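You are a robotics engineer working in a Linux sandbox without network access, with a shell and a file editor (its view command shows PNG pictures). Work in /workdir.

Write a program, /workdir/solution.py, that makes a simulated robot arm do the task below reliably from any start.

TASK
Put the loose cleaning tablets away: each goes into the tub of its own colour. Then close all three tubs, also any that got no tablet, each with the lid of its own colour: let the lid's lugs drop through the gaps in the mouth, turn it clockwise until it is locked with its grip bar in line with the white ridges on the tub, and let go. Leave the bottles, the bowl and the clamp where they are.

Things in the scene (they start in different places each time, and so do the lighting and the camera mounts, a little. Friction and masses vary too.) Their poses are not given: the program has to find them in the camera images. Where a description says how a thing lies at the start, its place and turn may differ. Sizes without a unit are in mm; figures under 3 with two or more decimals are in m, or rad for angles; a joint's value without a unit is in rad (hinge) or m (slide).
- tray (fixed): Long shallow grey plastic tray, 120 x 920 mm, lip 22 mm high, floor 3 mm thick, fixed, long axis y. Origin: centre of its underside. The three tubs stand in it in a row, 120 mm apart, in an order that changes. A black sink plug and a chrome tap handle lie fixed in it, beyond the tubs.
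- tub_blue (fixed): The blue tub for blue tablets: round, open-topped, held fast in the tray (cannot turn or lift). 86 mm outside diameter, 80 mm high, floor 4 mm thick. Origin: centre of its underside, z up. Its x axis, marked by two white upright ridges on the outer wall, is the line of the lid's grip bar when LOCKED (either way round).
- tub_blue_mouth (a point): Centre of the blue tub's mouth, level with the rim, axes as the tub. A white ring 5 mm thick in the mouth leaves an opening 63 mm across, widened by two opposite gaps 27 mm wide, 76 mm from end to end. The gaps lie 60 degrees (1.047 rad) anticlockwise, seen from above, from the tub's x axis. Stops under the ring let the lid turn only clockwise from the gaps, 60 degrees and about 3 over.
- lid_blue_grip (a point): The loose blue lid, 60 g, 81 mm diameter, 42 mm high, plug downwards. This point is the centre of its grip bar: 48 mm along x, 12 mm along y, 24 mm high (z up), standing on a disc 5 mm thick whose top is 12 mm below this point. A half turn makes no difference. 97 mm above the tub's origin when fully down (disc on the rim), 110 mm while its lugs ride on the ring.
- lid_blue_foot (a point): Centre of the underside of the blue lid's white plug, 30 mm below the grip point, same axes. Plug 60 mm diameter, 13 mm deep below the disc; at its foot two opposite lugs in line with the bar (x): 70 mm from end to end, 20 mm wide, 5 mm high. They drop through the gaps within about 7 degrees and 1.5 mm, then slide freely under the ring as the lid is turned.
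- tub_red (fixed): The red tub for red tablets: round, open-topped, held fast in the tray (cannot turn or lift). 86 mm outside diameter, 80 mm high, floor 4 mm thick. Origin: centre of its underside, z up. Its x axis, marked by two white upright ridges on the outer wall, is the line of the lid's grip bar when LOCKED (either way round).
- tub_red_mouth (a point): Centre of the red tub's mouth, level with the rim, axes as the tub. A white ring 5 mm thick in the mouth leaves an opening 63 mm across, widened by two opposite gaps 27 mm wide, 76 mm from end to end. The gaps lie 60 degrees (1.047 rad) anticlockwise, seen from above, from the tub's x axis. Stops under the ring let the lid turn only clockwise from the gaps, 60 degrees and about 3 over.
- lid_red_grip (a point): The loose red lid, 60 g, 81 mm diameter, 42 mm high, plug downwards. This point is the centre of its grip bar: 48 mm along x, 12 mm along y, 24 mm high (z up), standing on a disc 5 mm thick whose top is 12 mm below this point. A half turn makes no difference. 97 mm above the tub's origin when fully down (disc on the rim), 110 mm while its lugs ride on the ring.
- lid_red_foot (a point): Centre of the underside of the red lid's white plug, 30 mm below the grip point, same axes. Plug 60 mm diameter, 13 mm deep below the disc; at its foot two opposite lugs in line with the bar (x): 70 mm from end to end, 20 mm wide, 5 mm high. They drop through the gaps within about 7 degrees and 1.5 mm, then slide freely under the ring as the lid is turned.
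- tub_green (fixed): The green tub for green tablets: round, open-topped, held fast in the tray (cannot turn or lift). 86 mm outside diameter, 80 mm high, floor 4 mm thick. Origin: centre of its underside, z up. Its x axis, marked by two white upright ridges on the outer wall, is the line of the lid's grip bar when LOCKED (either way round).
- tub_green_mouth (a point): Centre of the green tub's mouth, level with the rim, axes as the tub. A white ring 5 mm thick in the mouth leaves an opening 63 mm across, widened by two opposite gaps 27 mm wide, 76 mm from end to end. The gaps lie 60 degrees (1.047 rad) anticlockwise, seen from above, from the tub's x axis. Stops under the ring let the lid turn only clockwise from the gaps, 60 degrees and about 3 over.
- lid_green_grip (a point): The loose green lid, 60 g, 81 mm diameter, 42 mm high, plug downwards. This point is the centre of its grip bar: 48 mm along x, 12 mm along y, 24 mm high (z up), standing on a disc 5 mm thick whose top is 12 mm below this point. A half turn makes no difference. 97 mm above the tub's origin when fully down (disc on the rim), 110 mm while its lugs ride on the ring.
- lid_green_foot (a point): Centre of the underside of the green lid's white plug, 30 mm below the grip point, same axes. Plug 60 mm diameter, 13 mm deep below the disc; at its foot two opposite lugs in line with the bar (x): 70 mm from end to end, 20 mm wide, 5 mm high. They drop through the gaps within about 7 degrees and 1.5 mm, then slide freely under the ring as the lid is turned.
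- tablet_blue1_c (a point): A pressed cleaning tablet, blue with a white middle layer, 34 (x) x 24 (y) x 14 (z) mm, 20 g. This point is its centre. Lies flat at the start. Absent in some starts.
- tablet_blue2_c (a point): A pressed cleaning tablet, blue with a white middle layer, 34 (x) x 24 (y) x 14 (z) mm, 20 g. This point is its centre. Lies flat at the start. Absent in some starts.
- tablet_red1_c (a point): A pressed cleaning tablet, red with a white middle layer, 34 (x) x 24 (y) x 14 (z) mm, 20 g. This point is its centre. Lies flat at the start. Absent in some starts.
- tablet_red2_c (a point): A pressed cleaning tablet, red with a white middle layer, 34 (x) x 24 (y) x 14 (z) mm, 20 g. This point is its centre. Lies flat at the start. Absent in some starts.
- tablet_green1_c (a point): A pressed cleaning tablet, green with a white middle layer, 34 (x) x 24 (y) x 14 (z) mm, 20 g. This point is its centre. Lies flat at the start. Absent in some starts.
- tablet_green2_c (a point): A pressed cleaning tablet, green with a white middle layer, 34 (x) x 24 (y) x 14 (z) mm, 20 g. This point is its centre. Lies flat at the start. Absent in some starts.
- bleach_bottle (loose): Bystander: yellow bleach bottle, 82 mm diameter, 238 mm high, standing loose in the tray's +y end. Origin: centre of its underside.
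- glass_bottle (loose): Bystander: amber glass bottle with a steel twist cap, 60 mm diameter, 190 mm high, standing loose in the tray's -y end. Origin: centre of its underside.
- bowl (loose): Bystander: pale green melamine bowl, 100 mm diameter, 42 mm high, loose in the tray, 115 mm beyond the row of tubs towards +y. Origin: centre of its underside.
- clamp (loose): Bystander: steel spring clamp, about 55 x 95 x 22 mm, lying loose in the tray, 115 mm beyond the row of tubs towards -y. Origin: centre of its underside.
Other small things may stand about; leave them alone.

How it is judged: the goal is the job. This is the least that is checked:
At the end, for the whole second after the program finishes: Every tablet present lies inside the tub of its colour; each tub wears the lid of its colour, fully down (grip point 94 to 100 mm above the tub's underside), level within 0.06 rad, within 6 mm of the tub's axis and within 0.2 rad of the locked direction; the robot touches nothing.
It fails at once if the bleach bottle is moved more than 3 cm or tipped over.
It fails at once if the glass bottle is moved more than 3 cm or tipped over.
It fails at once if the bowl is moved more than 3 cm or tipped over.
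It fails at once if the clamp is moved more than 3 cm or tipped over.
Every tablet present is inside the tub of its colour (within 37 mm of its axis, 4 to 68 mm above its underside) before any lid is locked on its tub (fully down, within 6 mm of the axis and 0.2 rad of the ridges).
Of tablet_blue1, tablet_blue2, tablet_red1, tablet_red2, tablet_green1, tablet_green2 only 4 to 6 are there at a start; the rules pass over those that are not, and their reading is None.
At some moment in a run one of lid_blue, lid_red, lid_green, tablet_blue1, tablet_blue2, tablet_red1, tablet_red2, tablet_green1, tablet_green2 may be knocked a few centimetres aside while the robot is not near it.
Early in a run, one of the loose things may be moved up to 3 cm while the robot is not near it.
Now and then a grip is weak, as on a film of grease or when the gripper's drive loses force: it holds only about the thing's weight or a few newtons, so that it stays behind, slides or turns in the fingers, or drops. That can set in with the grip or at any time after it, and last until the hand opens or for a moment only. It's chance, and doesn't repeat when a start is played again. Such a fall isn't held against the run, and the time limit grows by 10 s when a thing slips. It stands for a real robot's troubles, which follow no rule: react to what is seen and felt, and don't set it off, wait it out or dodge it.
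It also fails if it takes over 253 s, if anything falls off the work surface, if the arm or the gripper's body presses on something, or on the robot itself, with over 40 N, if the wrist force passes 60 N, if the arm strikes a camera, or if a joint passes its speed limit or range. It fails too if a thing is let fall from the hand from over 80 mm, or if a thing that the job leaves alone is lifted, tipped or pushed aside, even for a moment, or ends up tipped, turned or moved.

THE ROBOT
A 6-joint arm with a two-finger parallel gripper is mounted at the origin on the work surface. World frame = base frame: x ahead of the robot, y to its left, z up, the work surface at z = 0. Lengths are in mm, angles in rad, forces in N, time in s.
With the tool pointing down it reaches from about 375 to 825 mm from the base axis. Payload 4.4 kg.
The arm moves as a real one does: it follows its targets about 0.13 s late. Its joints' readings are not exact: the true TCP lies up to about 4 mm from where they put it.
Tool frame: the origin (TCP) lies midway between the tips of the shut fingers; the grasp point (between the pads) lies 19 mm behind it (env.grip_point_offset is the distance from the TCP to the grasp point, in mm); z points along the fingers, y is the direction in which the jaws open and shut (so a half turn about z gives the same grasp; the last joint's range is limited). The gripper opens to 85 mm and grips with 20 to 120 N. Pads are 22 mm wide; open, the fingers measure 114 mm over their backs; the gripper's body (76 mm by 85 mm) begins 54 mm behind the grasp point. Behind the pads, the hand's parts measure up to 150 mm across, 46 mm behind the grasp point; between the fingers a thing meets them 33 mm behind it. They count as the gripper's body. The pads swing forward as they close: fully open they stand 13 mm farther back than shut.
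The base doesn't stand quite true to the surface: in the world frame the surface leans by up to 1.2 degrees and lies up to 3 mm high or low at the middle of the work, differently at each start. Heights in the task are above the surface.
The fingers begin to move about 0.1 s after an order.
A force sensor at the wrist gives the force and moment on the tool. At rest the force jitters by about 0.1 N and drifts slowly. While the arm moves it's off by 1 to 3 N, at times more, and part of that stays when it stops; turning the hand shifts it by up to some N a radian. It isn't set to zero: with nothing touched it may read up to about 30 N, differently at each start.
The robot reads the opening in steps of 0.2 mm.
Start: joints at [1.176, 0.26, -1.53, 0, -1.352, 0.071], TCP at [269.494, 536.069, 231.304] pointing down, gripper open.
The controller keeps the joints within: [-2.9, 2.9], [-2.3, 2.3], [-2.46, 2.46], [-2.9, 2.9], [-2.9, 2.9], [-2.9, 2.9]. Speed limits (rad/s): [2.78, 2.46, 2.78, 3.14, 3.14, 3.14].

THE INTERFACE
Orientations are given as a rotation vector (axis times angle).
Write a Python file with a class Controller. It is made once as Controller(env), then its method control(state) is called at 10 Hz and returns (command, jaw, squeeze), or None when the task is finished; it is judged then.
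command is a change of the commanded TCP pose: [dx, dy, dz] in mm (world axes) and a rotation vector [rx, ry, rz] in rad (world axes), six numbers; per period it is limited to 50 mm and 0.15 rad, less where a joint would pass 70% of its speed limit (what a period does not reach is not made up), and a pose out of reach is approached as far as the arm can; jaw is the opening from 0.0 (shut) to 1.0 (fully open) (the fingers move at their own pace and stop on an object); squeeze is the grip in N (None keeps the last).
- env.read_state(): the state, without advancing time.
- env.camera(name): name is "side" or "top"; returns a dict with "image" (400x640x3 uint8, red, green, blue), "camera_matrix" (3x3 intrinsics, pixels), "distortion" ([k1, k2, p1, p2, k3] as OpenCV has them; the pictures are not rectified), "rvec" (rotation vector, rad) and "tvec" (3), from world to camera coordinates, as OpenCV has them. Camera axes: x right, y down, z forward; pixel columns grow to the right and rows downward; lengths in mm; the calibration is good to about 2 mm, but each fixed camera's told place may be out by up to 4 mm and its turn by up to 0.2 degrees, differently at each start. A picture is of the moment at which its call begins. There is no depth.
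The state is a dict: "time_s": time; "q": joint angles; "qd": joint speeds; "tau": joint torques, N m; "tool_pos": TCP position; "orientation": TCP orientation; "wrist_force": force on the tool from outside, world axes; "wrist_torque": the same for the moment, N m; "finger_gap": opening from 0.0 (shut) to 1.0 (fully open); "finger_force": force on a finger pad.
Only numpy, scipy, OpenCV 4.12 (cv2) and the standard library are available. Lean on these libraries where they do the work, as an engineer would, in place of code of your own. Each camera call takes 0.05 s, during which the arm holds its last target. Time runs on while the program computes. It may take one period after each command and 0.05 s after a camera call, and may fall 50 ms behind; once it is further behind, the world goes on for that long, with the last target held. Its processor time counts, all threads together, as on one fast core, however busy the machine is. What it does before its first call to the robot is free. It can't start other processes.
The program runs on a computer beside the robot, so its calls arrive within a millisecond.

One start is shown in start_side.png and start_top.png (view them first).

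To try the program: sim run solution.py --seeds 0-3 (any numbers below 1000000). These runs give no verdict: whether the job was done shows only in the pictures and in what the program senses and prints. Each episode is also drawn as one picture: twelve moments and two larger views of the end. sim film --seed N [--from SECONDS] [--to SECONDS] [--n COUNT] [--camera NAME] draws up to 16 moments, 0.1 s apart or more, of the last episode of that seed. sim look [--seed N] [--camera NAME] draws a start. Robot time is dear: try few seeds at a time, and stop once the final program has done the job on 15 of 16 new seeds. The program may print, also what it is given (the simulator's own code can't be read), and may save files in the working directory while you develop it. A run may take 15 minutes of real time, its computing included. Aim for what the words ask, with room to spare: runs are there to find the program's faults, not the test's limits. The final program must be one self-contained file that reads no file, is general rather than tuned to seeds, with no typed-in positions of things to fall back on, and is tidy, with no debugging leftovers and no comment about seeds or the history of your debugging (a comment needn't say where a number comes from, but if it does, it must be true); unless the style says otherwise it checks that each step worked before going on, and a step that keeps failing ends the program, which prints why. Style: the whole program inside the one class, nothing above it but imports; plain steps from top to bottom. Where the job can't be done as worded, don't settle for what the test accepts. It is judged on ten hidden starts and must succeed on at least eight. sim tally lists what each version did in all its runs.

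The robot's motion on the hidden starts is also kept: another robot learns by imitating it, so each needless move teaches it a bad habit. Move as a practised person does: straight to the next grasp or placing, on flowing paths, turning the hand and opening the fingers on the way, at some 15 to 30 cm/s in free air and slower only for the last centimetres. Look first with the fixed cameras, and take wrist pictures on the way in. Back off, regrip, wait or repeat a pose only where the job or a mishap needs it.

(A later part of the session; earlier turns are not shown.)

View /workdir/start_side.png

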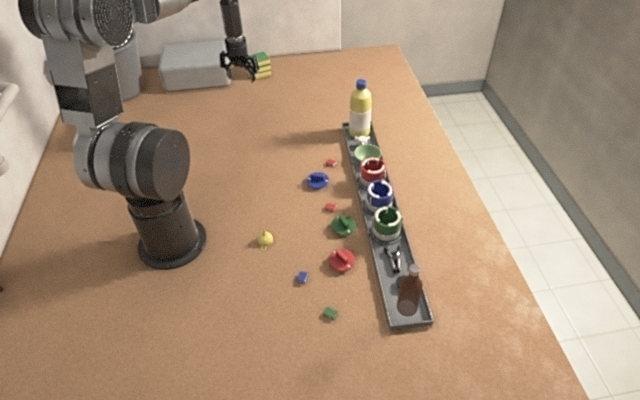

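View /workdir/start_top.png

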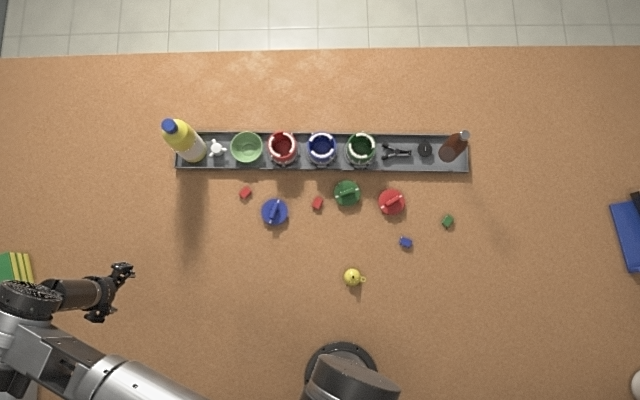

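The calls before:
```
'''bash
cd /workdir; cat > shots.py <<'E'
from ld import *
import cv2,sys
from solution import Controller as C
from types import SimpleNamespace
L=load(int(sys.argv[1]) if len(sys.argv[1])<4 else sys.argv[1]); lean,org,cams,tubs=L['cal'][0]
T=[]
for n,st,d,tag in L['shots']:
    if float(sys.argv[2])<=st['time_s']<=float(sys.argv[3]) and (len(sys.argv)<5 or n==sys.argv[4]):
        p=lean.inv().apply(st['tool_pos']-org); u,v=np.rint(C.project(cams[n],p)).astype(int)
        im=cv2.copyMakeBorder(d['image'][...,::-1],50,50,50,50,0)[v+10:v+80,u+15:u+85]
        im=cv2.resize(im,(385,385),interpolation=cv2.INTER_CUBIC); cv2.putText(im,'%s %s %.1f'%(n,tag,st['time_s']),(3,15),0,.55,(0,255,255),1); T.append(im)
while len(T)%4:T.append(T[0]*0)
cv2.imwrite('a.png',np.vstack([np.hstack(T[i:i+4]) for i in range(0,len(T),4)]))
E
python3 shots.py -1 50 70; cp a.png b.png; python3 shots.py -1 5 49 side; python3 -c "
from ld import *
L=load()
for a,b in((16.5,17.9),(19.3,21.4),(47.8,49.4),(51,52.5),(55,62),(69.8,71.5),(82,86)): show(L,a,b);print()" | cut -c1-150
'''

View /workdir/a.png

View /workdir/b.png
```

```text
16.52 [640.86  37.17 108.58] [ 21.88  -8.92 -11.75] F [0. 0. 0.] M [0. 0. 0.] gap 22.7/0 ff 43 yaw -0.64 cpu 0
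16.62 [654.03  34.36 105.3 ] [  8.72  -6.04 -14.21] F [ 0.11 -1.31 -0.87] M [ 0.   -0.    0.01] gap 22.7/0 ff 43 yaw -0.64 cpu 0
16.72 [660.17  32.66 100.63] [  2.58  -4.31 -12.53] F [ 0.26 -0.11 -0.47] M [ 0.01 -0.01  0.01] gap 22.7/0 ff 43 yaw -0.64 cpu 30
16.92 [660.85  30.33  94.16] [ 1.9  -1.94 -9.07] F [-0.16 -1.03 -0.82] M [-0.    0.03  0.01] gap 22.7/0 ff 43 yaw -0.64 cpu 0
17.02 [662.9   29.79  93.66] [ -0.14  -1.36 -11.56] F [-0.37 -0.98 -0.04] M [0.01 0.04 0.01] gap 22.7/0 ff 43 yaw -0.64 cpu 0
17.12 [664.09  29.47  91.04] [ -1.34  -1.01 -11.94] F [-0.25 -0.54  0.39] M [0.01 0.04 0.01] gap 22.7/0 ff 43 yaw -0.64 cpu 0
17.22 [664.49  29.23  86.63] [ -1.73  -0.73 -10.54] F [-0.29 -0.96 -0.76] M [0.01 0.05 0.01] gap 22.7/0 ff 43 yaw -0.64 cpu 0
17.32 [664.71  29.11  82.13] [-1.95 -0.57 -9.04] F [-0.57 -0.81 -0.67] M [0.01 0.05 0.01] gap 22.7/0 ff 43 yaw -0.64 cpu 0
17.42 [665.09  29.08  78.6 ] [-2.32 -0.51 -8.51] F [-0.42 -0.89 -1.06] M [0.01 0.03 0.01] gap 22.7/0 ff 43 yaw -0.64 cpu 0
17.52 [664.71  28.96  75.31] [-1.94 -0.46 -0.01] F [ 1.37  0.09 11.31] M [ 0.35 -0.54 -0.01] gap 22.7/28 ff 49 yaw -0.64 cpu 0
17.62 [663.36  28.62  72.99] [-0.6  -0.12  2.32] F [-1.56 -2.35  3.01] M [-0.26  0.18 -0.01] gap 22.7/28 ff 45 yaw -0.64 cpu 0
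17.72 [663.1   27.47  72.85] [-0.34  1.04  2.46] F [-16.52  -9.32   4.05] M [-1.52  2.86  0.12] gap 27.4/28 ff 9 yaw -0.64 cpu 0
17.82 [663.15  27.26  72.87] [-0.39  1.24  2.44] F [-14.47  -8.69   5.62] M [-1.34  2.5   0.1 ] gap 27.6/28 ff 9 yaw -0.64 cpu 0

19.37 [507.2  -80.71 104.51] [-14.74  -4.04 -50.33] F [0. 0. 0.] M [0. 0. 0.] gap 48.1/48 ff 0 yaw 0.20 cpu 0
19.47 [501.84 -85.2   90.85] [ -9.35   0.7  -57.21] F [-0.9   0.01  0.63] M [ 0.01 -0.   -0.  ] gap 48.1/48 ff 0 yaw 0.20 cpu 0
19.57 [500.77 -86.9   73.44] [ -8.28   2.58 -54.58] F [ 0.47 -0.07  0.57] M [ 0.02 -0.02 -0.01] gap 48.1/48 ff 0 yaw 0.20 cpu 0
19.67 [499.85 -87.01  52.43] [ -7.35   2.79 -42.54] F [ 0.37  1.05 -0.7 ] M [ 0.03 -0.04 -0.01] gap 48.1/48 ff 0 yaw 0.20 cpu 0
19.77 [497.6  -86.87  32.82] [ -5.09   2.69 -26.27] F [ 0.26 -0.11  0.36] M [ 0.01 -0.03 -0.01] gap 48.1/48 ff 0 yaw 0.20 cpu 0
19.87 [495.26 -85.87  18.08] [ -2.75   1.69 -11.93] F [-0.37 -0.35 -1.06] M [ 0.03 -0.04 -0.01] gap 48.1/48 ff 0 yaw 0.20 cpu 0
19.97 [492.97 -85.33   9.92] [-0.46  1.16 -4.17] F [0.19 0.05 0.05] M [ 0.03 -0.03 -0.01] gap 48.1/48 ff 0 yaw 0.20 cpu 0
20.07 [493.05 -85.29   8.15] [-0.55  1.07  1.93] F [ 0.19 -0.91  4.15] M [-0.12  0.06  0.02] gap 48.1/48 ff 2 yaw 0.20 cpu 0
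20.17 [493.29 -85.16   8.07] [-0.79  0.92  3.94] F [-0.07 -1.37  4.88] M [-0.17  0.08  0.03] gap 48.1/48 ff 2 yaw 0.20 cpu 0
20.27 [493.69 -84.88   8.67] [-1.19  0.63  3.33] F [0.08 0.73 1.06] M [ 0.13  0.02 -0.  ] gap 48.1/0 ff 0 yaw 0.20 cpu 0
20.37 [494.14 -84.87  10.76] [-1.64  0.63  1.24] F [0.18 0.17 0.62] M [ 0.02 -0.04 -0.01] gap 48.1/0 ff 0 yaw 0.20 cpu 0
20.47 [494.14 -84.85  12.75] [-1.64  0.61 -0.75] F [0.36 0.43 0.46] M [ 0.02 -0.06 -0.01] gap 34.9/0 ff 0 yaw 0.20 cpu 0
20.57 [494.08 -84.84  13.46] [-1.58  0.6  -1.46] F [1.17 0.4  8.61] M [ 0.03 -0.12 -0.01] gap 21.0/0 ff 40 yaw 0.20 cpu 0
20.67 [494.05 -84.84  13.45] [-1.55  0.6  -1.45] F [1.97 0.53 9.64] M [ 0.03 -0.35 -0.01] gap 20.6/0 ff 39 yaw 0.20 cpu 0
20.77 [494.04 -84.85  13.45] [-1.54  0.57  1.43] F [1.94 0.51 9.68] M [ 0.03 -0.35 -0.01] gap 20.6/0 ff 39 yaw 0.20 cpu 14
20.97 [493.99 -84.84  13.47] [-1.5   0.46  9.71] F [4.39 0.02 8.06] M [-0.03 -0.71 -0.01] gap 20.5/0 ff 39 yaw 0.20 cpu 0
21.07 [491.84 -84.6   14.47] [ 0.64  0.05 22.65] F [ 0.58  0.26 -0.28] M [ 0.01 -0.05 -0.02] gap 20.1/0 ff 39 yaw 0.20 cpu 0
21.17 [489.21 -84.3   19.5 ] [ 5.72 -0.56 34.97] F [ 1.03  0.47 -0.27] M [ 0.02 -0.06 -0.02] gap 20.1/0 ff 39 yaw 0.20 cpu 0
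21.27 [486.58 -83.95  30.4 ] [19.12 -1.55 40.15] F [ 0.61  0.84 -0.27] M [ 0.02 -0.04 -0.02] gap 20.1/0 ff 39 yaw 0.20 cpu 0
21.37 [487.85 -83.95  47.17] [37.51 -2.54 37.77] F [-0.88  0.69  0.12] M [ 0.03  0.01 -0.02] gap 20.1/0 ff 39 yaw 0.20 cpu 0

47.87 [664.44  28.61  84.19] [-1.68 -0.11 -8.02] F [0. 0. 0.] M [0. 0. 0.] gap 22.7/0 ff 42 yaw -0.93 cpu 0
47.97 [663.28  28.49  80.28] [-0.52  0.04 -7.1 ] F [-0.21  0.05  0.56] M [ 0.    0.01 -0.  ] gap 22.7/0 ff 42 yaw -0.93 cpu 0
48.07 [663.    28.45  77.42] [-0.24  0.12 -7.25] F [-0.68 -0.22  0.35] M [-0.02  0.   -0.  ] gap 22.7/0 ff 42 yaw -0.93 cpu 0
48.17 [663.27  28.47  74.9 ] [-0.5   0.11 -5.72] F [-0.62 -0.69  0.16] M [-0.    0.01 -0.01] gap 22.7/0 ff 42 yaw -0.93 cpu 0
48.27 [663.13  28.45  72.1 ] [-0.37  0.13 -2.92] F [-2.87 -0.69  2.57] M [-0.05  0.31  0.01] gap 22.7/28 ff 44 yaw -0.93 cpu 0
48.37 [662.7   28.39  69.86] [ 0.07  0.19 -0.69] F [-1.34 -0.36  1.04] M [-0.02  0.1  -0.  ] gap 22.7/28 ff 43 yaw -0.93 cpu 1
48.47 [661.98  28.06  69.08] [0.79 0.51 0.09] F [-25.57 -25.67  30.82] M [-4.18  3.84 -0.27] gap 27.4/28 ff 17 yaw -0.93 cpu 0
48.57 [661.41  28.17  68.53] [1.35 0.41 0.64] F [-14.97 -10.6    7.35] M [-1.79  2.39 -0.07] gap 27.4/28 ff 9 yaw -0.93 cpu 0
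48.67 [661.34  28.2   68.46] [1.43 0.35 3.69] F [-14.41  -8.06   1.11] M [-1.42  2.48 -0.01] gap 27.6/28 ff 8 yaw -0.93 cpu 74
48.82 [661.35  28.19  68.47] [ 1.41  0.25 12.3 ] F [-14.27  -8.06   1.23] M [-1.4   2.47 -0.01] gap 27.6/28 ff 8 yaw -0.93 cpu 0
48.92 [661.33  28.19  68.45] [ 1.41  0.08 26.78] F [-13.89  -8.01   1.1 ] M [-1.41  2.43 -0.01] gap 27.6/28 ff 8 yaw -0.93 cpu 0
49.02 [658.98  28.03  70.  ] [ 2.8  -0.21 43.48] F [ 0.54 -0.73  0.28] M [ 0.01 -0.04 -0.01] gap 27.7/28 ff 0 yaw -0.90 cpu 1
49.12 [654.71  27.64  79.57] [-0.25 -1.71 47.45] F [-0.78 -0.36 -0.44] M [-0.    0.02 -0.01] gap 27.7/28 ff 0 yaw -0.84 cpu 0
49.22 [657.    27.93 100.65] [-17.43  -5.62  35.42] F [-1.14  1.69  0.42] M [-0.   -0.04 -0.01] gap 27.7/40 ff 0 yaw -0.74 cpu 1
49.32 [658.68  28.12 123.21] [-34.93  -9.61  16.57] F [1.19 1.58 3.2 ] M [ 0.   -0.07 -0.01] gap 27.7/40 ff 0 yaw -0.62 cpu 0

51.02 [479.07 -13.07  56.3 ] [ -2.85  -2.24 -14.17] F [0. 0. 0.] M [0. 0. 0.] gap 39.9/40 ff 0 yaw 0.60 cpu 2
51.12 [477.04 -14.    48.51] [ -0.82  -1.26 -10.38] F [-0.77 -0.29  0.14] M [0.   0.   0.01] gap 39.9/40 ff 0 yaw 0.60 cpu 0
51.22 [477.39 -14.57  44.91] [ -1.17  -0.65 -10.78] F [ 0.25 -0.06  0.34] M [-0.   -0.01  0.01] gap 39.9/40 ff 0 yaw 0.60 cpu 0
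51.32 [478.34 -14.75  42.16] [ -2.12  -0.42 -12.03] F [ 0.2  -0.25  0.97] M [ 0.   -0.02  0.  ] gap 39.9/40 ff 0 yaw 0.60 cpu 0
51.42 [478.38 -14.79  38.19] [ -2.15  -0.34 -11.05] F [-0.05  0.1   0.49] M [-0.   -0.02 -0.  ] gap 39.9/40 ff 0 yaw 0.60 cpu 0
51.52 [477.41 -14.83  33.05] [-1.18 -0.3  -5.92] F [0.43 0.17 0.11] M [-0.   -0.01  0.01] gap 39.9/0 ff 0 yaw 0.60 cpu 0
51.62 [475.99 -14.88  28.42] [ 0.24 -0.25 -1.28] F [ 0.02  0.11 -0.09] M [ 0.   -0.01  0.01] gap 39.9/0 ff 0 yaw 0.60 cpu 0
51.72 [475.14 -14.91  26.38] [ 1.08 -0.22  0.76] F [-0.34 -0.27  0.09] M [-0.   -0.01  0.02] gap 26.7/0 ff 0 yaw 0.60 cpu 0
51.82 [475.32 -14.91  26.33] [ 0.91 -0.22  0.81] F [-0.02 -1.06  2.27] M [-0.24 -0.07  0.06] gap 11.8/0 ff 4 yaw 0.60 cpu 0
51.92 [475.42 -14.92  26.43] [ 0.81 -0.21  0.7 ] F [-3.75 -0.04 29.06] M [ 0.12  0.7  -0.02] gap 10.5/0 ff 63 yaw 0.60 cpu 0
52.02 [475.43 -14.92  26.44] [ 0.8  -0.25  3.74] F [-3.79 -0.11 29.03] M [ 0.11  0.69 -0.03] gap 10.5/0 ff 63 yaw 0.60 cpu 35
52.22 [475.42 -14.92  26.43] [ 0.8  -0.36 12.55] F [-3.74 -0.06 28.9 ] M [ 0.11  0.69 -0.03] gap 10.5/0 ff 63 yaw 0.60 cpu 0
52.32 [475.81 -14.88  27.07] [ 0.39 -0.57 26.71] F [ 0.07 -0.34 -0.69] M [ 0.   -0.06  0.01] gap 10.5/0 ff 59 yaw 0.63 cpu 0
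52.42 [472.18 -14.99  31.68] [ 5.1  -0.42 40.48] F [-0.33 -0.82 -0.32] M [-0.01 -0.01  0.01] gap 10.5/0 ff 59 yaw 0.74 cpu 0

55.17 [657.35  31.66 122.34] [-0.67 -0.52 -3.64] F [0. 0. 0.] M [0. 0. 0.] gap 10.2/0 ff 65 yaw 1.30 cpu 0
55.27 [657.97  31.73 122.35] [-1.29 -0.58 -4.04] F [0.03 0.04 0.18] M [ 0.01 -0.01 -0.  ] gap 10.2/0 ff 65 yaw 1.30 cpu 0
55.37 [657.82  31.71 121.7 ] [-1.14 -0.56 -3.8 ] F [ 0.45 -0.06  0.23] M [-0.   -0.   -0.01] gap 10.2/0 ff 65 yaw 1.30 cpu 0
55.47 [657.26  31.64 120.85] [-0.57 -0.49 -3.34] F [0.11 0.19 0.28] M [-0.  0. -0.] gap 10.2/0 ff 65 yaw 1.30 cpu 0
55.57 [657.26  31.38 120.53] [-0.57 -0.22 -3.42] F [ 0.29 -0.08 -0.09] M [-0.01 -0.    0.  ] gap 10.2/0 ff 65 yaw 1.30 cpu 0
55.67 [657.58  31.25 120.52] [-0.9  -0.08 -3.82] F [ 0.15 -0.06  0.25] M [ 0.01 -0.   -0.  ] gap 10.2/0 ff 65 yaw 1.30 cpu 0
55.77 [657.78  31.27 120.44] [-1.1  -0.1  -4.14] F [0.06 0.03 0.12] M [ 0.  0. -0.] gap 10.2/0 ff 65 yaw 1.30 cpu 0
55.87 [657.72  31.26 119.82] [-1.03 -0.09 -3.92] F [-0.03  0.29  0.29] M [ 0. -0.  0.] gap 10.2/0 ff 65 yaw 1.30 cpu 1
55.97 [657.35  31.22 118.4 ] [-0.66 -0.04 -2.89] F [-0.35 -0.09  0.17] M [-0.   -0.01 -0.  ] gap 10.2/0 ff 65 yaw 1.30 cpu 0
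56.07 [656.95  31.17 116.9 ] [-0.26  0.01 -1.79] F [ 0.16 -0.16  0.37] M [ 0.    0.   -0.01] gap 10.2/0 ff 65 yaw 1.30 cpu 0
56.17 [656.74  31.15 115.91] [-0.06  0.04 -1.21] F [0.04 0.05 0.  ] M [ 0.   -0.   -0.01] gap 10.2/0 ff 65 yaw 1.30 cpu 0
56.27 [656.77  31.15 115.53] [-0.08  0.04 -1.22] F [ 0.11 -0.2  -0.05] M [-0.    0.   -0.01] gap 10.2/0 ff 65 yaw 1.30 cpu 0
56.37 [656.89  31.17 115.41] [-0.2   0.03 -1.51] F [ 0.23 -0.23  0.26] M [-0.01 -0.01 -0.  ] gap 10.2/0 ff 65 yaw 1.30 cpu 0
56.47 [656.99  31.17 115.29] [-0.31  0.03 -1.78] F [ 0.04 -0.19  0.17] M [-0.   -0.01 -0.01] gap 10.2/0 ff 65 yaw 1.30 cpu 0
56.57 [657.07  31.18 115.13] [-0.39  0.03 -2.03] F [ 0.28 -0.14  0.32] M [ 0.01 -0.01  0.  ] gap 10.2/0 ff 65 yaw 1.30 cpu 0
56.67 [657.    31.18 114.53] [-0.32  0.04 -1.82] F [0.24 0.14 0.21] M [ 0. -0.  0.] gap 10.2/0 ff 65 yaw 1.30 cpu 0
56.77 [656.84  31.15 113.67] [-0.15  0.06 -1.37] F [ 0.25 -0.22  0.43] M [ 0.   -0.01  0.  ] gap 10.2/0 ff 65 yaw 1.30 cpu 0
56.87 [656.75  31.14 113.04] [-0.07  0.08 -1.14] F [ 0.03 -0.02  0.22] M [-0.01  0.   -0.01] gap 10.2/0 ff 65 yaw 1.30 cpu 0
56.97 [656.78  31.15 112.71] [-0.09  0.07 -1.21] F [-0.1   0.12  0.37] M [ 0.  0. -0.] gap 10.2/0 ff 65 yaw 1.30 cpu 0
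57.07 [656.86  31.15 112.54] [-0.17  0.08 -1.43] F [-0.13  0.17  0.35] M [ 0.    0.01 -0.  ] gap 10.2/0 ff 65 yaw 1.30 cpu 0
57.17 [656.93  31.15 112.3 ] [-0.24  0.08 -1.59] F [0.05 0.03 0.22] M [-0.01 -0.   -0.  ] gap 10.2/0 ff 65 yaw 1.30 cpu 1
57.27 [656.94  31.16 111.91] [-0.25  0.08 -1.61] F [-0.01 -0.13  0.31] M [-0.    0.   -0.01] gap 10.2/0 ff 65 yaw 1.30 cpu 0
57.37 [656.9   31.15 111.45] [-0.21  0.1  -1.54] F [-0.08 -0.21  0.17] M [ 0.01  0.   -0.01] gap 10.2/0 ff 65 yaw 1.30 cpu 0
57.47 [656.87  31.15 110.97] [-0.18  0.1  -1.46] F [0.29 0.02 0.29] M [ 0.01 -0.   -0.01] gap 10.2/0 ff 65 yaw 1.30 cpu 0
57.57 [656.87  31.15 110.55] [-0.18  0.11 -1.44] F [ 0.17 -0.1   0.5 ] M [ 0.   -0.01 -0.  ] gap 10.2/0 ff 65 yaw 1.30 cpu 0
57.67 [656.88  31.15 110.17] [-0.19  0.11 -1.47] F [-0.22 -0.06  0.22] M [ 0. -0.  0.] gap 10.2/0 ff 65 yaw 1.30 cpu 1
57.77 [656.89  31.15 109.8 ] [-0.2   0.12 -1.5 ] F [ 0.13 -0.    0.29] M [ 0.01 -0.   -0.01] gap 10.2/0 ff 65 yaw 1.30 cpu 0
57.87 [656.9   31.15 109.42] [-0.21  0.12 -1.51] F [ 0.12 -0.04  0.06] M [ 0.   -0.   -0.01] gap 10.2/0 ff 65 yaw 1.30 cpu 0
57.97 [656.9   31.15 109.02] [-0.21  0.13 -1.51] F [0.2  0.18 0.18] M [ 0.   -0.01 -0.  ] gap 10.2/0 ff 65 yaw 1.30 cpu 1
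58.07 [656.89  31.14 108.6 ] [-0.2   0.14 -1.49] F [0.18 0.17 0.24] M [ 0.01 -0.   -0.01] gap 10.2/0 ff 65 yaw 1.30 cpu 0
58.17 [656.9   31.14 108.2 ] [-0.2   0.14 -1.49] F [-0.07  0.11  0.39] M [ 0.  0. -0.] gap 10.2/0 ff 65 yaw 1.30 cpu 0
58.27 [656.9   31.14 107.8 ] [-0.21  0.15 -1.49] F [0.01 0.24 0.43] M [ 0.  0. -0.] gap 10.2/0 ff 65 yaw 1.30 cpu 0
58.37 [656.82  31.59 107.33] [-0.12 -0.3  -1.42] F [0.11 0.21 0.55] M [ 0.02 -0.   -0.01] gap 10.2/0 ff 65 yaw 1.30 cpu 1
58.47 [656.82  31.6  106.93] [-0.12 -0.3  -1.42] F [0.13 0.09 0.28] M [ 0.01 -0.01 -0.  ] gap 10.2/0 ff 65 yaw 1.30 cpu 0
58.57 [656.82  31.59 106.53] [-0.13 -0.29 -1.43] F [0.16 0.16 0.38] M [ 0.01 -0.01 -0.  ] gap 10.2/0 ff 65 yaw 1.30 cpu 0
58.67 [656.82  31.67 106.14] [-0.12 -0.37 -1.43] F [0.12 0.24 0.24] M [ 0.01 -0.01 -0.01] gap 10.2/0 ff 65 yaw 1.30 cpu 0
58.77 [656.79  32.08 105.73] [-0.1  -0.77 -1.42] F [0.09 0.11 0.26] M [ 0.01 -0.   -0.01] gap 10.2/0 ff 65 yaw 1.30 cpu 0
58.87 [656.8   32.17 105.34] [-0.11 -0.86 -1.43] F [0.28 0.33 0.17] M [ 0. -0. -0.] gap 10.2/0 ff 65 yaw 1.30 cpu 0
58.97 [656.8   32.17 104.93] [-0.1  -0.85 -1.43] F [-0.04  0.26  0.23] M [ 0.   -0.01 -0.  ] gap 10.2/0 ff 65 yaw 1.30 cpu 0
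59.07 [656.8   32.17 104.53] [-0.1  -0.84 -1.43] F [0.14 0.28 0.25] M [ 0.01 -0.01 -0.01] gap 10.2/0 ff 65 yaw 1.30 cpu 0
59.17 [656.79  32.16 104.13] [-0.09 -0.83 -1.42] F [0.19 0.09 0.23] M [ 0.   -0.01 -0.  ] gap 10.2/0 ff 65 yaw 1.30 cpu 0
59.27 [656.79  32.17 103.72] [-0.09 -0.83 -1.42] F [0.04 0.17 0.24] M [ 0.   -0.01 -0.  ] gap 10.2/0 ff 65 yaw 1.30 cpu 0
59.37 [656.8   32.17 103.33] [-0.1  -0.83 -1.42] F [0.12 0.29 0.23] M [ 0.   -0.01 -0.01] gap 10.2/0 ff 65 yaw 1.30 cpu 0
59.47 [656.8   32.17 102.93] [-0.11 -0.82 -1.43] F [0.28 0.09 0.36] M [ 0.01 -0.01 -0.01] gap 10.2/0 ff 65 yaw 1.30 cpu 0
59.57 [656.79  32.16 102.53] [-0.1  -0.81 -1.42] F [0.2  0.25 0.12] M [ 0.01 -0.   -0.01] gap 10.2/0 ff 65 yaw 1.30 cpu 0
59.67 [656.8   32.16 102.13] [-0.1  -0.8  -1.42] F [0.2  0.38 0.57] M [ 0.01 -0.   -0.01] gap 10.2/0 ff 65 yaw 1.30 cpu 0
59.77 [656.87  32.17 101.83] [-0.17 -0.81 -1.53] F [0.01 1.32 3.63] M [ 0.1   0.08 -0.03] gap 10.2/0 ff 65 yaw 1.30 cpu 0
59.87 [656.99  32.18 101.65] [-0.29 -0.84 -0.01] F [-0.45  2.    6.02] M [ 0.15  0.24 -0.06] gap 10.2/0 ff 65 yaw 1.30 cpu 0
59.97 [657.03  32.19 101.52] [-0.34 -0.85  0.12] F [-0.13  2.13  7.71] M [ 0.15  0.17 -0.05] gap 10.2/0 ff 66 yaw 1.30 cpu 1
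60.07 [657.04  32.19 101.53] [-0.34 -0.84  0.12] F [-0.03  2.19  7.68] M [ 0.15  0.17 -0.05] gap 10.2/0 ff 66 yaw 1.30 cpu 0
60.17 [657.04  32.2  101.54] [-0.35 -0.86  0.61] F [-0.07  2.19  7.74] M [ 0.16  0.17 -0.04] gap 10.2/0 ff 66 yaw 1.25 cpu 36
60.37 [657.06  32.16 101.53] [-0.36 -0.82  0.62] F [ 2.27 -0.2   6.84] M [-0.34 -0.34  0.08] gap 10.2/0 ff 66 yaw 1.20 cpu 0
60.47 [657.06  32.17 101.53] [-0.36 -0.83  0.61] F [ 1.73 -0.62  7.13] M [-0.43 -0.29  0.09] gap 10.2/0 ff 66 yaw 1.14 cpu 0
60.57 [657.09  32.14 101.55] [-0.4  -0.81  0.6 ] F [ 4.52 -2.66  6.4 ] M [-0.76 -0.78  0.11] gap 10.2/0 ff 66 yaw 1.09 cpu 0
60.67 [657.17  32.12 101.58] [-0.48 -0.79  0.56] F [ 9.42 -4.62  6.89] M [-1.29 -1.75  0.17] gap 10.2/0 ff 66 yaw 1.04 cpu 0
60.77 [657.24  32.09 101.61] [-0.55 -0.75  0.53] F [14.21 -7.4   7.73] M [-1.76 -2.81  0.28] gap 10.2/0 ff 66 yaw 0.99 cpu 0
60.87 [657.57  32.14 101.56] [-0.87 -0.8   0.59] F [15.23 -6.41 -0.61] M [-1.75 -2.69  0.31] gap 10.2/0 ff 65 yaw 0.93 cpu 0
60.97 [657.78  32.13 101.52] [-1.08 -0.79  0.62] F [17.56 -9.21 -7.41] M [-2.36 -3.16  0.35] gap 10.2/0 ff 64 yaw 0.88 cpu 0
61.07 [657.98  32.14 101.49] [-1.28 -0.8   0.65] F [ 18.76 -11.38 -12.41] M [-2.78 -3.51  0.46] gap 10.2/0 ff 63 yaw 0.83 cpu 0
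61.17 [658.17  32.14 101.48] [-1.47 -0.8   0.66] F [ 21.   -12.96 -15.15] M [-3.23 -3.86  0.55] gap 10.2/0 ff 63 yaw 0.78 cpu 0
61.27 [658.37  32.12 101.49] [-1.67 -0.79  0.66] F [ 23.65 -15.29 -16.92] M [-3.69 -4.3   0.6 ] gap 10.2/0 ff 63 yaw 0.78 cpu 0
61.37 [658.55  32.12 101.49] [-1.85 -0.78  0.65] F [ 25.59 -17.27 -17.59] M [-4.2  -4.57  0.59] gap 10.2/0 ff 64 yaw 0.78 cpu 0
61.47 [658.61  32.13 101.49] [-1.91 -0.79  0.65] F [ 25.81 -17.69 -18.02] M [-4.21 -4.67  0.61] gap 10.2/0 ff 64 yaw 0.78 cpu 0
61.57 [658.62  32.12 101.5 ] [-1.92 -0.79  0.64] F [ 25.95 -17.47 -18.2 ] M [-4.19 -4.69  0.68] gap 10.2/30 ff 64 yaw 0.78 cpu 43
61.77 [658.63  32.12 101.5 ] [-1.93 -0.79  0.65] F [ 26.91 -17.3  -18.6 ] M [-4.19 -4.85  0.58] gap 10.2/30 ff 64 yaw 0.78 cpu 0
61.87 [658.38  32.31 101.47] [-1.68 -0.97  0.67] F [ 0.8  -0.26  0.86] M [-0.06  0.02  0.01] gap 23.4/30 ff 0 yaw 0.78 cpu 0
61.97 [658.38  32.33 101.48] [-1.69 -0.99  0.66] F [0.95 0.11 0.89] M [-0.04  0.02  0.01] gap 29.9/30 ff 0 yaw 0.78 cpu 0

69.87 [664.46 146.99 114.07] [-0.17  0.41 -1.1 ] F [0. 0. 0.] M [0. 0. 0.] gap 10.3/0 ff 59 yaw 0.50 cpu 0
69.97 [664.53 147.01 113.85] [-0.24  0.4  -1.27] F [-0.06  0.18  0.21] M [ 0.   -0.01 -0.  ] gap 10.3/0 ff 59 yaw 0.50 cpu 0
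70.07 [664.61 147.04 113.67] [-0.32  0.37 -1.49] F [-0.11  0.09  0.05] M [-0.   -0.01 -0.  ] gap 10.3/0 ff 59 yaw 0.50 cpu 0
70.17 [664.67 147.04 113.4 ] [-0.38  0.37 -1.62] F [-0.04  0.18  0.23] M [-0.   -0.    0.01] gap 10.3/0 ff 59 yaw 0.50 cpu 0
70.27 [664.65 147.06 112.98] [-0.36  0.36 -1.6 ] F [-0.01 -0.69  0.45] M [-0.04 -0.01  0.  ] gap 10.3/0 ff 59 yaw 0.50 cpu 0
70.37 [664.46 147.46 112.42] [-0.18 -0.03 -1.44] F [-0.33 -0.03  0.26] M [-0.01 -0.    0.01] gap 10.3/0 ff 59 yaw 0.50 cpu 1
70.47 [664.44 147.45 111.94] [-0.15 -0.02 -1.36] F [-0.15  0.39  0.38] M [ 0.01  0.   -0.  ] gap 10.3/0 ff 59 yaw 0.50 cpu 0
70.57 [664.56 147.46 111.66] [-0.27 -0.05 -0.  ] F [ 0.16 -0.06  4.67] M [-0.04  0.08  0.02] gap 10.3/0 ff 60 yaw 0.50 cpu 0
70.67 [664.6  147.48 111.61] [-0.31 -0.06  0.05] F [-0.09 -0.29  5.95] M [-0.07  0.14  0.01] gap 10.3/0 ff 60 yaw 0.50 cpu 0
70.77 [664.59 147.48 111.61] [-0.31 -0.07  0.05] F [-0.04 -0.42  6.01] M [-0.09  0.14  0.01] gap 10.3/0 ff 60 yaw 0.50 cpu 0
70.87 [664.51 147.86 111.61] [-0.22 -0.45  0.05] F [ 0.56 -1.65  5.95] M [-0.34  0.04  0.04] gap 10.3/30 ff 60 yaw 0.50 cpu 24
71.07 [664.46 148.11 111.62] [-0.18 -0.69  0.04] F [ 0.48 -2.02  6.47] M [-0.39  0.01  0.05] gap 10.3/30 ff 60 yaw 0.50 cpu 0
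71.17 [664.43 148.13 111.57] [-0.14 -0.72  0.09] F [-0.25 -0.01  0.97] M [-0.01  0.01  0.  ] gap 23.7/30 ff 0 yaw 0.50 cpu 0
71.27 [664.42 148.13 111.57] [-0.14 -0.72  0.09] F [-0.22 -0.01  0.79] M [ 0. -0.  0.] gap 29.9/30 ff 0 yaw 0.50 cpu 0
71.37 [664.43 148.13 111.57] [-0.14 -0.71  0.09] F [-0.31 -0.02  0.88] M [-0.01  0.    0.  ] gap 29.9/30 ff 0 yaw 0.50 cpu 1
71.47 [664.43 148.13 111.57] [-0.15 -0.75  3.03] F [-0.23  0.03  0.87] M [0. 0. 0.] gap 29.9/30 ff 0 yaw 0.50 cpu 64

82.07 [649.5  -95.06 107.93] [-0.14 -0.07 -1.49] F [0. 0. 0.] M [0. 0. 0.] gap 11.3/0 ff 28 yaw 0.28 cpu 0
82.17 [649.51 -95.05 107.53] [-0.14 -0.06 -1.5 ] F [0.03 0.15 0.03] M [ 0.    0.01 -0.  ] gap 11.3/0 ff 28 yaw 0.28 cpu 0
82.27 [649.5  -95.04 107.12] [-0.14 -0.07 -1.48] F [0.31 0.31 0.11] M [ 0.01  0.   -0.  ] gap 11.3/0 ff 28 yaw 0.28 cpu 0
82.37 [649.49 -95.05 106.7 ] [-0.13 -0.06 -1.46] F [0.22 0.18 0.05] M [-0.    0.01 -0.  ] gap 11.3/0 ff 28 yaw 0.28 cpu 1
82.47 [649.5  -95.05 106.31] [-0.14 -0.05 -1.47] F [0.15 0.16 0.06] M [-0. -0. -0.] gap 11.3/0 ff 28 yaw 0.28 cpu 0
82.57 [649.5  -95.05 105.91] [-0.14 -0.04 -1.48] F [ 0.09 -0.07  0.22] M [-0.    0.   -0.01] gap 11.3/0 ff 28 yaw 0.28 cpu 0
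82.67 [649.51 -95.06 105.52] [-0.15 -0.04 -1.48] F [0.36 0.31 1.06] M [ 0.01 -0.01 -0.  ] gap 11.3/0 ff 28 yaw 0.28 cpu 0
82.77 [649.61 -95.07 105.22] [-0.24 -0.02 -1.59] F [0.36 0.82 2.82] M [ 0.08 -0.04 -0.01] gap 11.3/0 ff 28 yaw 0.28 cpu 0
82.87 [649.7  -95.07 104.98] [-0.34 -0.03 -0.  ] F [0.39 0.85 3.84] M [ 0.06 -0.03 -0.01] gap 11.3/0 ff 28 yaw 0.28 cpu 1
82.97 [649.66 -95.08 104.72] [-0.3  -0.03  0.26] F [0.5  0.87 3.73] M [ 0.06 -0.08  0.  ] gap 11.3/0 ff 28 yaw 0.28 cpu 0
83.07 [649.66 -95.07 104.72] [-0.3  -0.03  0.26] F [0.47 0.87 3.59] M [ 0.05 -0.07  0.  ] gap 11.3/0 ff 28 yaw 0.28 cpu 0
83.17 [649.66 -95.07 104.72] [-0.29 -0.04  0.76] F [0.55 0.86 3.56] M [ 0.05 -0.08 -0.01] gap 11.3/0 ff 28 yaw 0.23 cpu 40
83.37 [649.66 -95.08 104.71] [-0.3  -0.03  0.77] F [1.08 0.06 2.44] M [-0.1  -0.17  0.02] gap 11.3/0 ff 28 yaw 0.18 cpu 0
83.47 [649.66 -95.08 104.72] [-0.29 -0.03  0.76] F [1.02 0.38 3.04] M [-0.1  -0.18  0.03] gap 11.3/0 ff 28 yaw 0.13 cpu 2
83.57 [649.66 -95.08 104.71] [-0.29 -0.03  0.77] F [ 1.16 -0.39  2.82] M [-0.12 -0.13  0.02] gap 11.3/0 ff 28 yaw 0.07 cpu 0
83.67 [649.66 -95.09 104.71] [-0.29 -0.02  0.77] F [ 0.92 -0.46  3.38] M [-0.08 -0.11  0.03] gap 11.3/0 ff 28 yaw 0.02 cpu 1
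83.77 [649.66 -95.07 104.71] [-0.29 -0.04  0.77] F [1.02 0.21 3.24] M [-0.06 -0.1   0.03] gap 11.3/0 ff 28 yaw -0.03 cpu 0
83.87 [649.66 -95.08 104.72] [-0.3  -0.03  0.76] F [ 0.9  -0.2   3.89] M [-0.06 -0.08  0.04] gap 11.3/0 ff 28 yaw -0.08 cpu 0
83.97 [649.66 -95.08 104.72] [-0.3  -0.03  0.76] F [ 0.67 -0.01  3.6 ] M [-0.06 -0.04  0.05] gap 11.3/0 ff 28 yaw -0.13 cpu 0
84.07 [649.66 -95.09 104.72] [-0.29 -0.02  0.76] F [0.67 0.16 4.09] M [-0.06 -0.    0.05] gap 11.3/0 ff 28 yaw -0.19 cpu 0
84.17 [649.65 -95.08 104.71] [-0.29 -0.03  0.77] F [ 0.79 -0.57  3.78] M [-0.08  0.    0.04] gap 11.3/0 ff 28 yaw -0.24 cpu 0
84.27 [649.65 -95.09 104.72] [-0.29 -0.02  0.76] F [0.42 0.04 3.7 ] M [-0.09  0.02  0.05] gap 11.3/0 ff 28 yaw -0.29 cpu 0
84.37 [649.65 -95.08 104.72] [-0.29 -0.03  0.76] F [ 0.11 -0.14  3.26] M [-0.09  0.03  0.05] gap 11.3/0 ff 28 yaw -0.34 cpu 0
84.47 [649.65 -95.08 104.71] [-0.29 -0.03  0.77] F [ 0.06 -0.81  3.48] M [-0.08  0.03  0.05] gap 11.3/0 ff 28 yaw -0.40 cpu 0
84.57 [649.66 -95.09 104.72] [-0.29 -0.02  0.76] F [ 0.48 -0.41  2.39] M [-0.09  0.03  0.06] gap 11.3/0 ff 28 yaw -0.45 cpu 0
84.67 [649.65 -95.08 104.71] [-0.29 -0.03  0.77] F [ 1.06 -0.62  3.07] M [-0.09  0.03  0.06] gap 11.3/0 ff 28 yaw -0.50 cpu 0
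84.77 [649.65 -95.08 104.71] [-0.28 -0.03  0.77] F [ 0.33 -0.64  2.77] M [-0.1   0.05  0.06] gap 11.3/0 ff 28 yaw -0.55 cpu 0
84.87 [649.65 -95.09 104.72] [-0.29 -0.03  0.76] F [ 0.48 -0.9   3.31] M [-0.09  0.06  0.07] gap 11.3/0 ff 28 yaw -0.61 cpu 0
84.97 [649.66 -95.08 104.72] [-0.29 -0.03  0.76] F [ 1.01 -1.55  3.  ] M [-0.1   0.08  0.06] gap 11.3/0 ff 28 yaw -0.66 cpu 0
85.07 [649.65 -95.08 104.71] [-0.28 -0.03  0.77] F [ 1.04 -1.32  2.98] M [-0.1   0.08  0.06] gap 11.3/0 ff 28 yaw -0.71 cpu 0
85.17 [649.65 -95.08 104.71] [-0.28 -0.03  0.78] F [ 0.28 -0.95  2.77] M [-0.08  0.09  0.07] gap 11.3/0 ff 28 yaw -0.76 cpu 0
85.27 [649.65 -95.08 104.71] [-0.28 -0.03  0.77] F [ 0.2  -1.34  1.75] M [-0.08  0.1   0.07] gap 11.3/0 ff 28 yaw -0.82 cpu 0
85.37 [649.65 -95.08 104.71] [-0.28 -0.03  0.77] F [-0.18 -1.75  2.35] M [-0.08  0.11  0.08] gap 11.3/0 ff 28 yaw -0.82 cpu 0
85.47 [649.65 -95.08 104.71] [-0.28 -0.03  0.77] F [ 0.32 -1.51  1.91] M [-0.08  0.11  0.07] gap 11.3/0 ff 28 yaw -0.82 cpu 0
85.57 [649.64 -95.08 104.71] [-0.28 -0.03  0.77] F [ 0.26 -1.68  2.02] M [-0.07  0.11  0.08] gap 11.3/0 ff 28 yaw -0.82 cpu 0
85.67 [649.65 -95.08 104.71] [-0.29 -0.03  0.77] F [ 0.33 -1.62  2.  ] M [-0.07  0.12  0.08] gap 11.3/30 ff 28 yaw -0.82 cpu 31
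85.87 [649.64 -95.08 104.7 ] [-0.28 -0.03  0.78] F [ 0.29 -1.61  2.01] M [-0.08  0.12  0.08] gap 11.3/30 ff 28 yaw -0.82 cpu 0
85.97 [649.25 -95.04 104.7 ] [ 0.12 -0.07  0.78] F [ 0.48 -1.36  0.55] M [0.01 0.11 0.06] gap 24.5/30 ff 0 yaw -0.82 cpu 0
```

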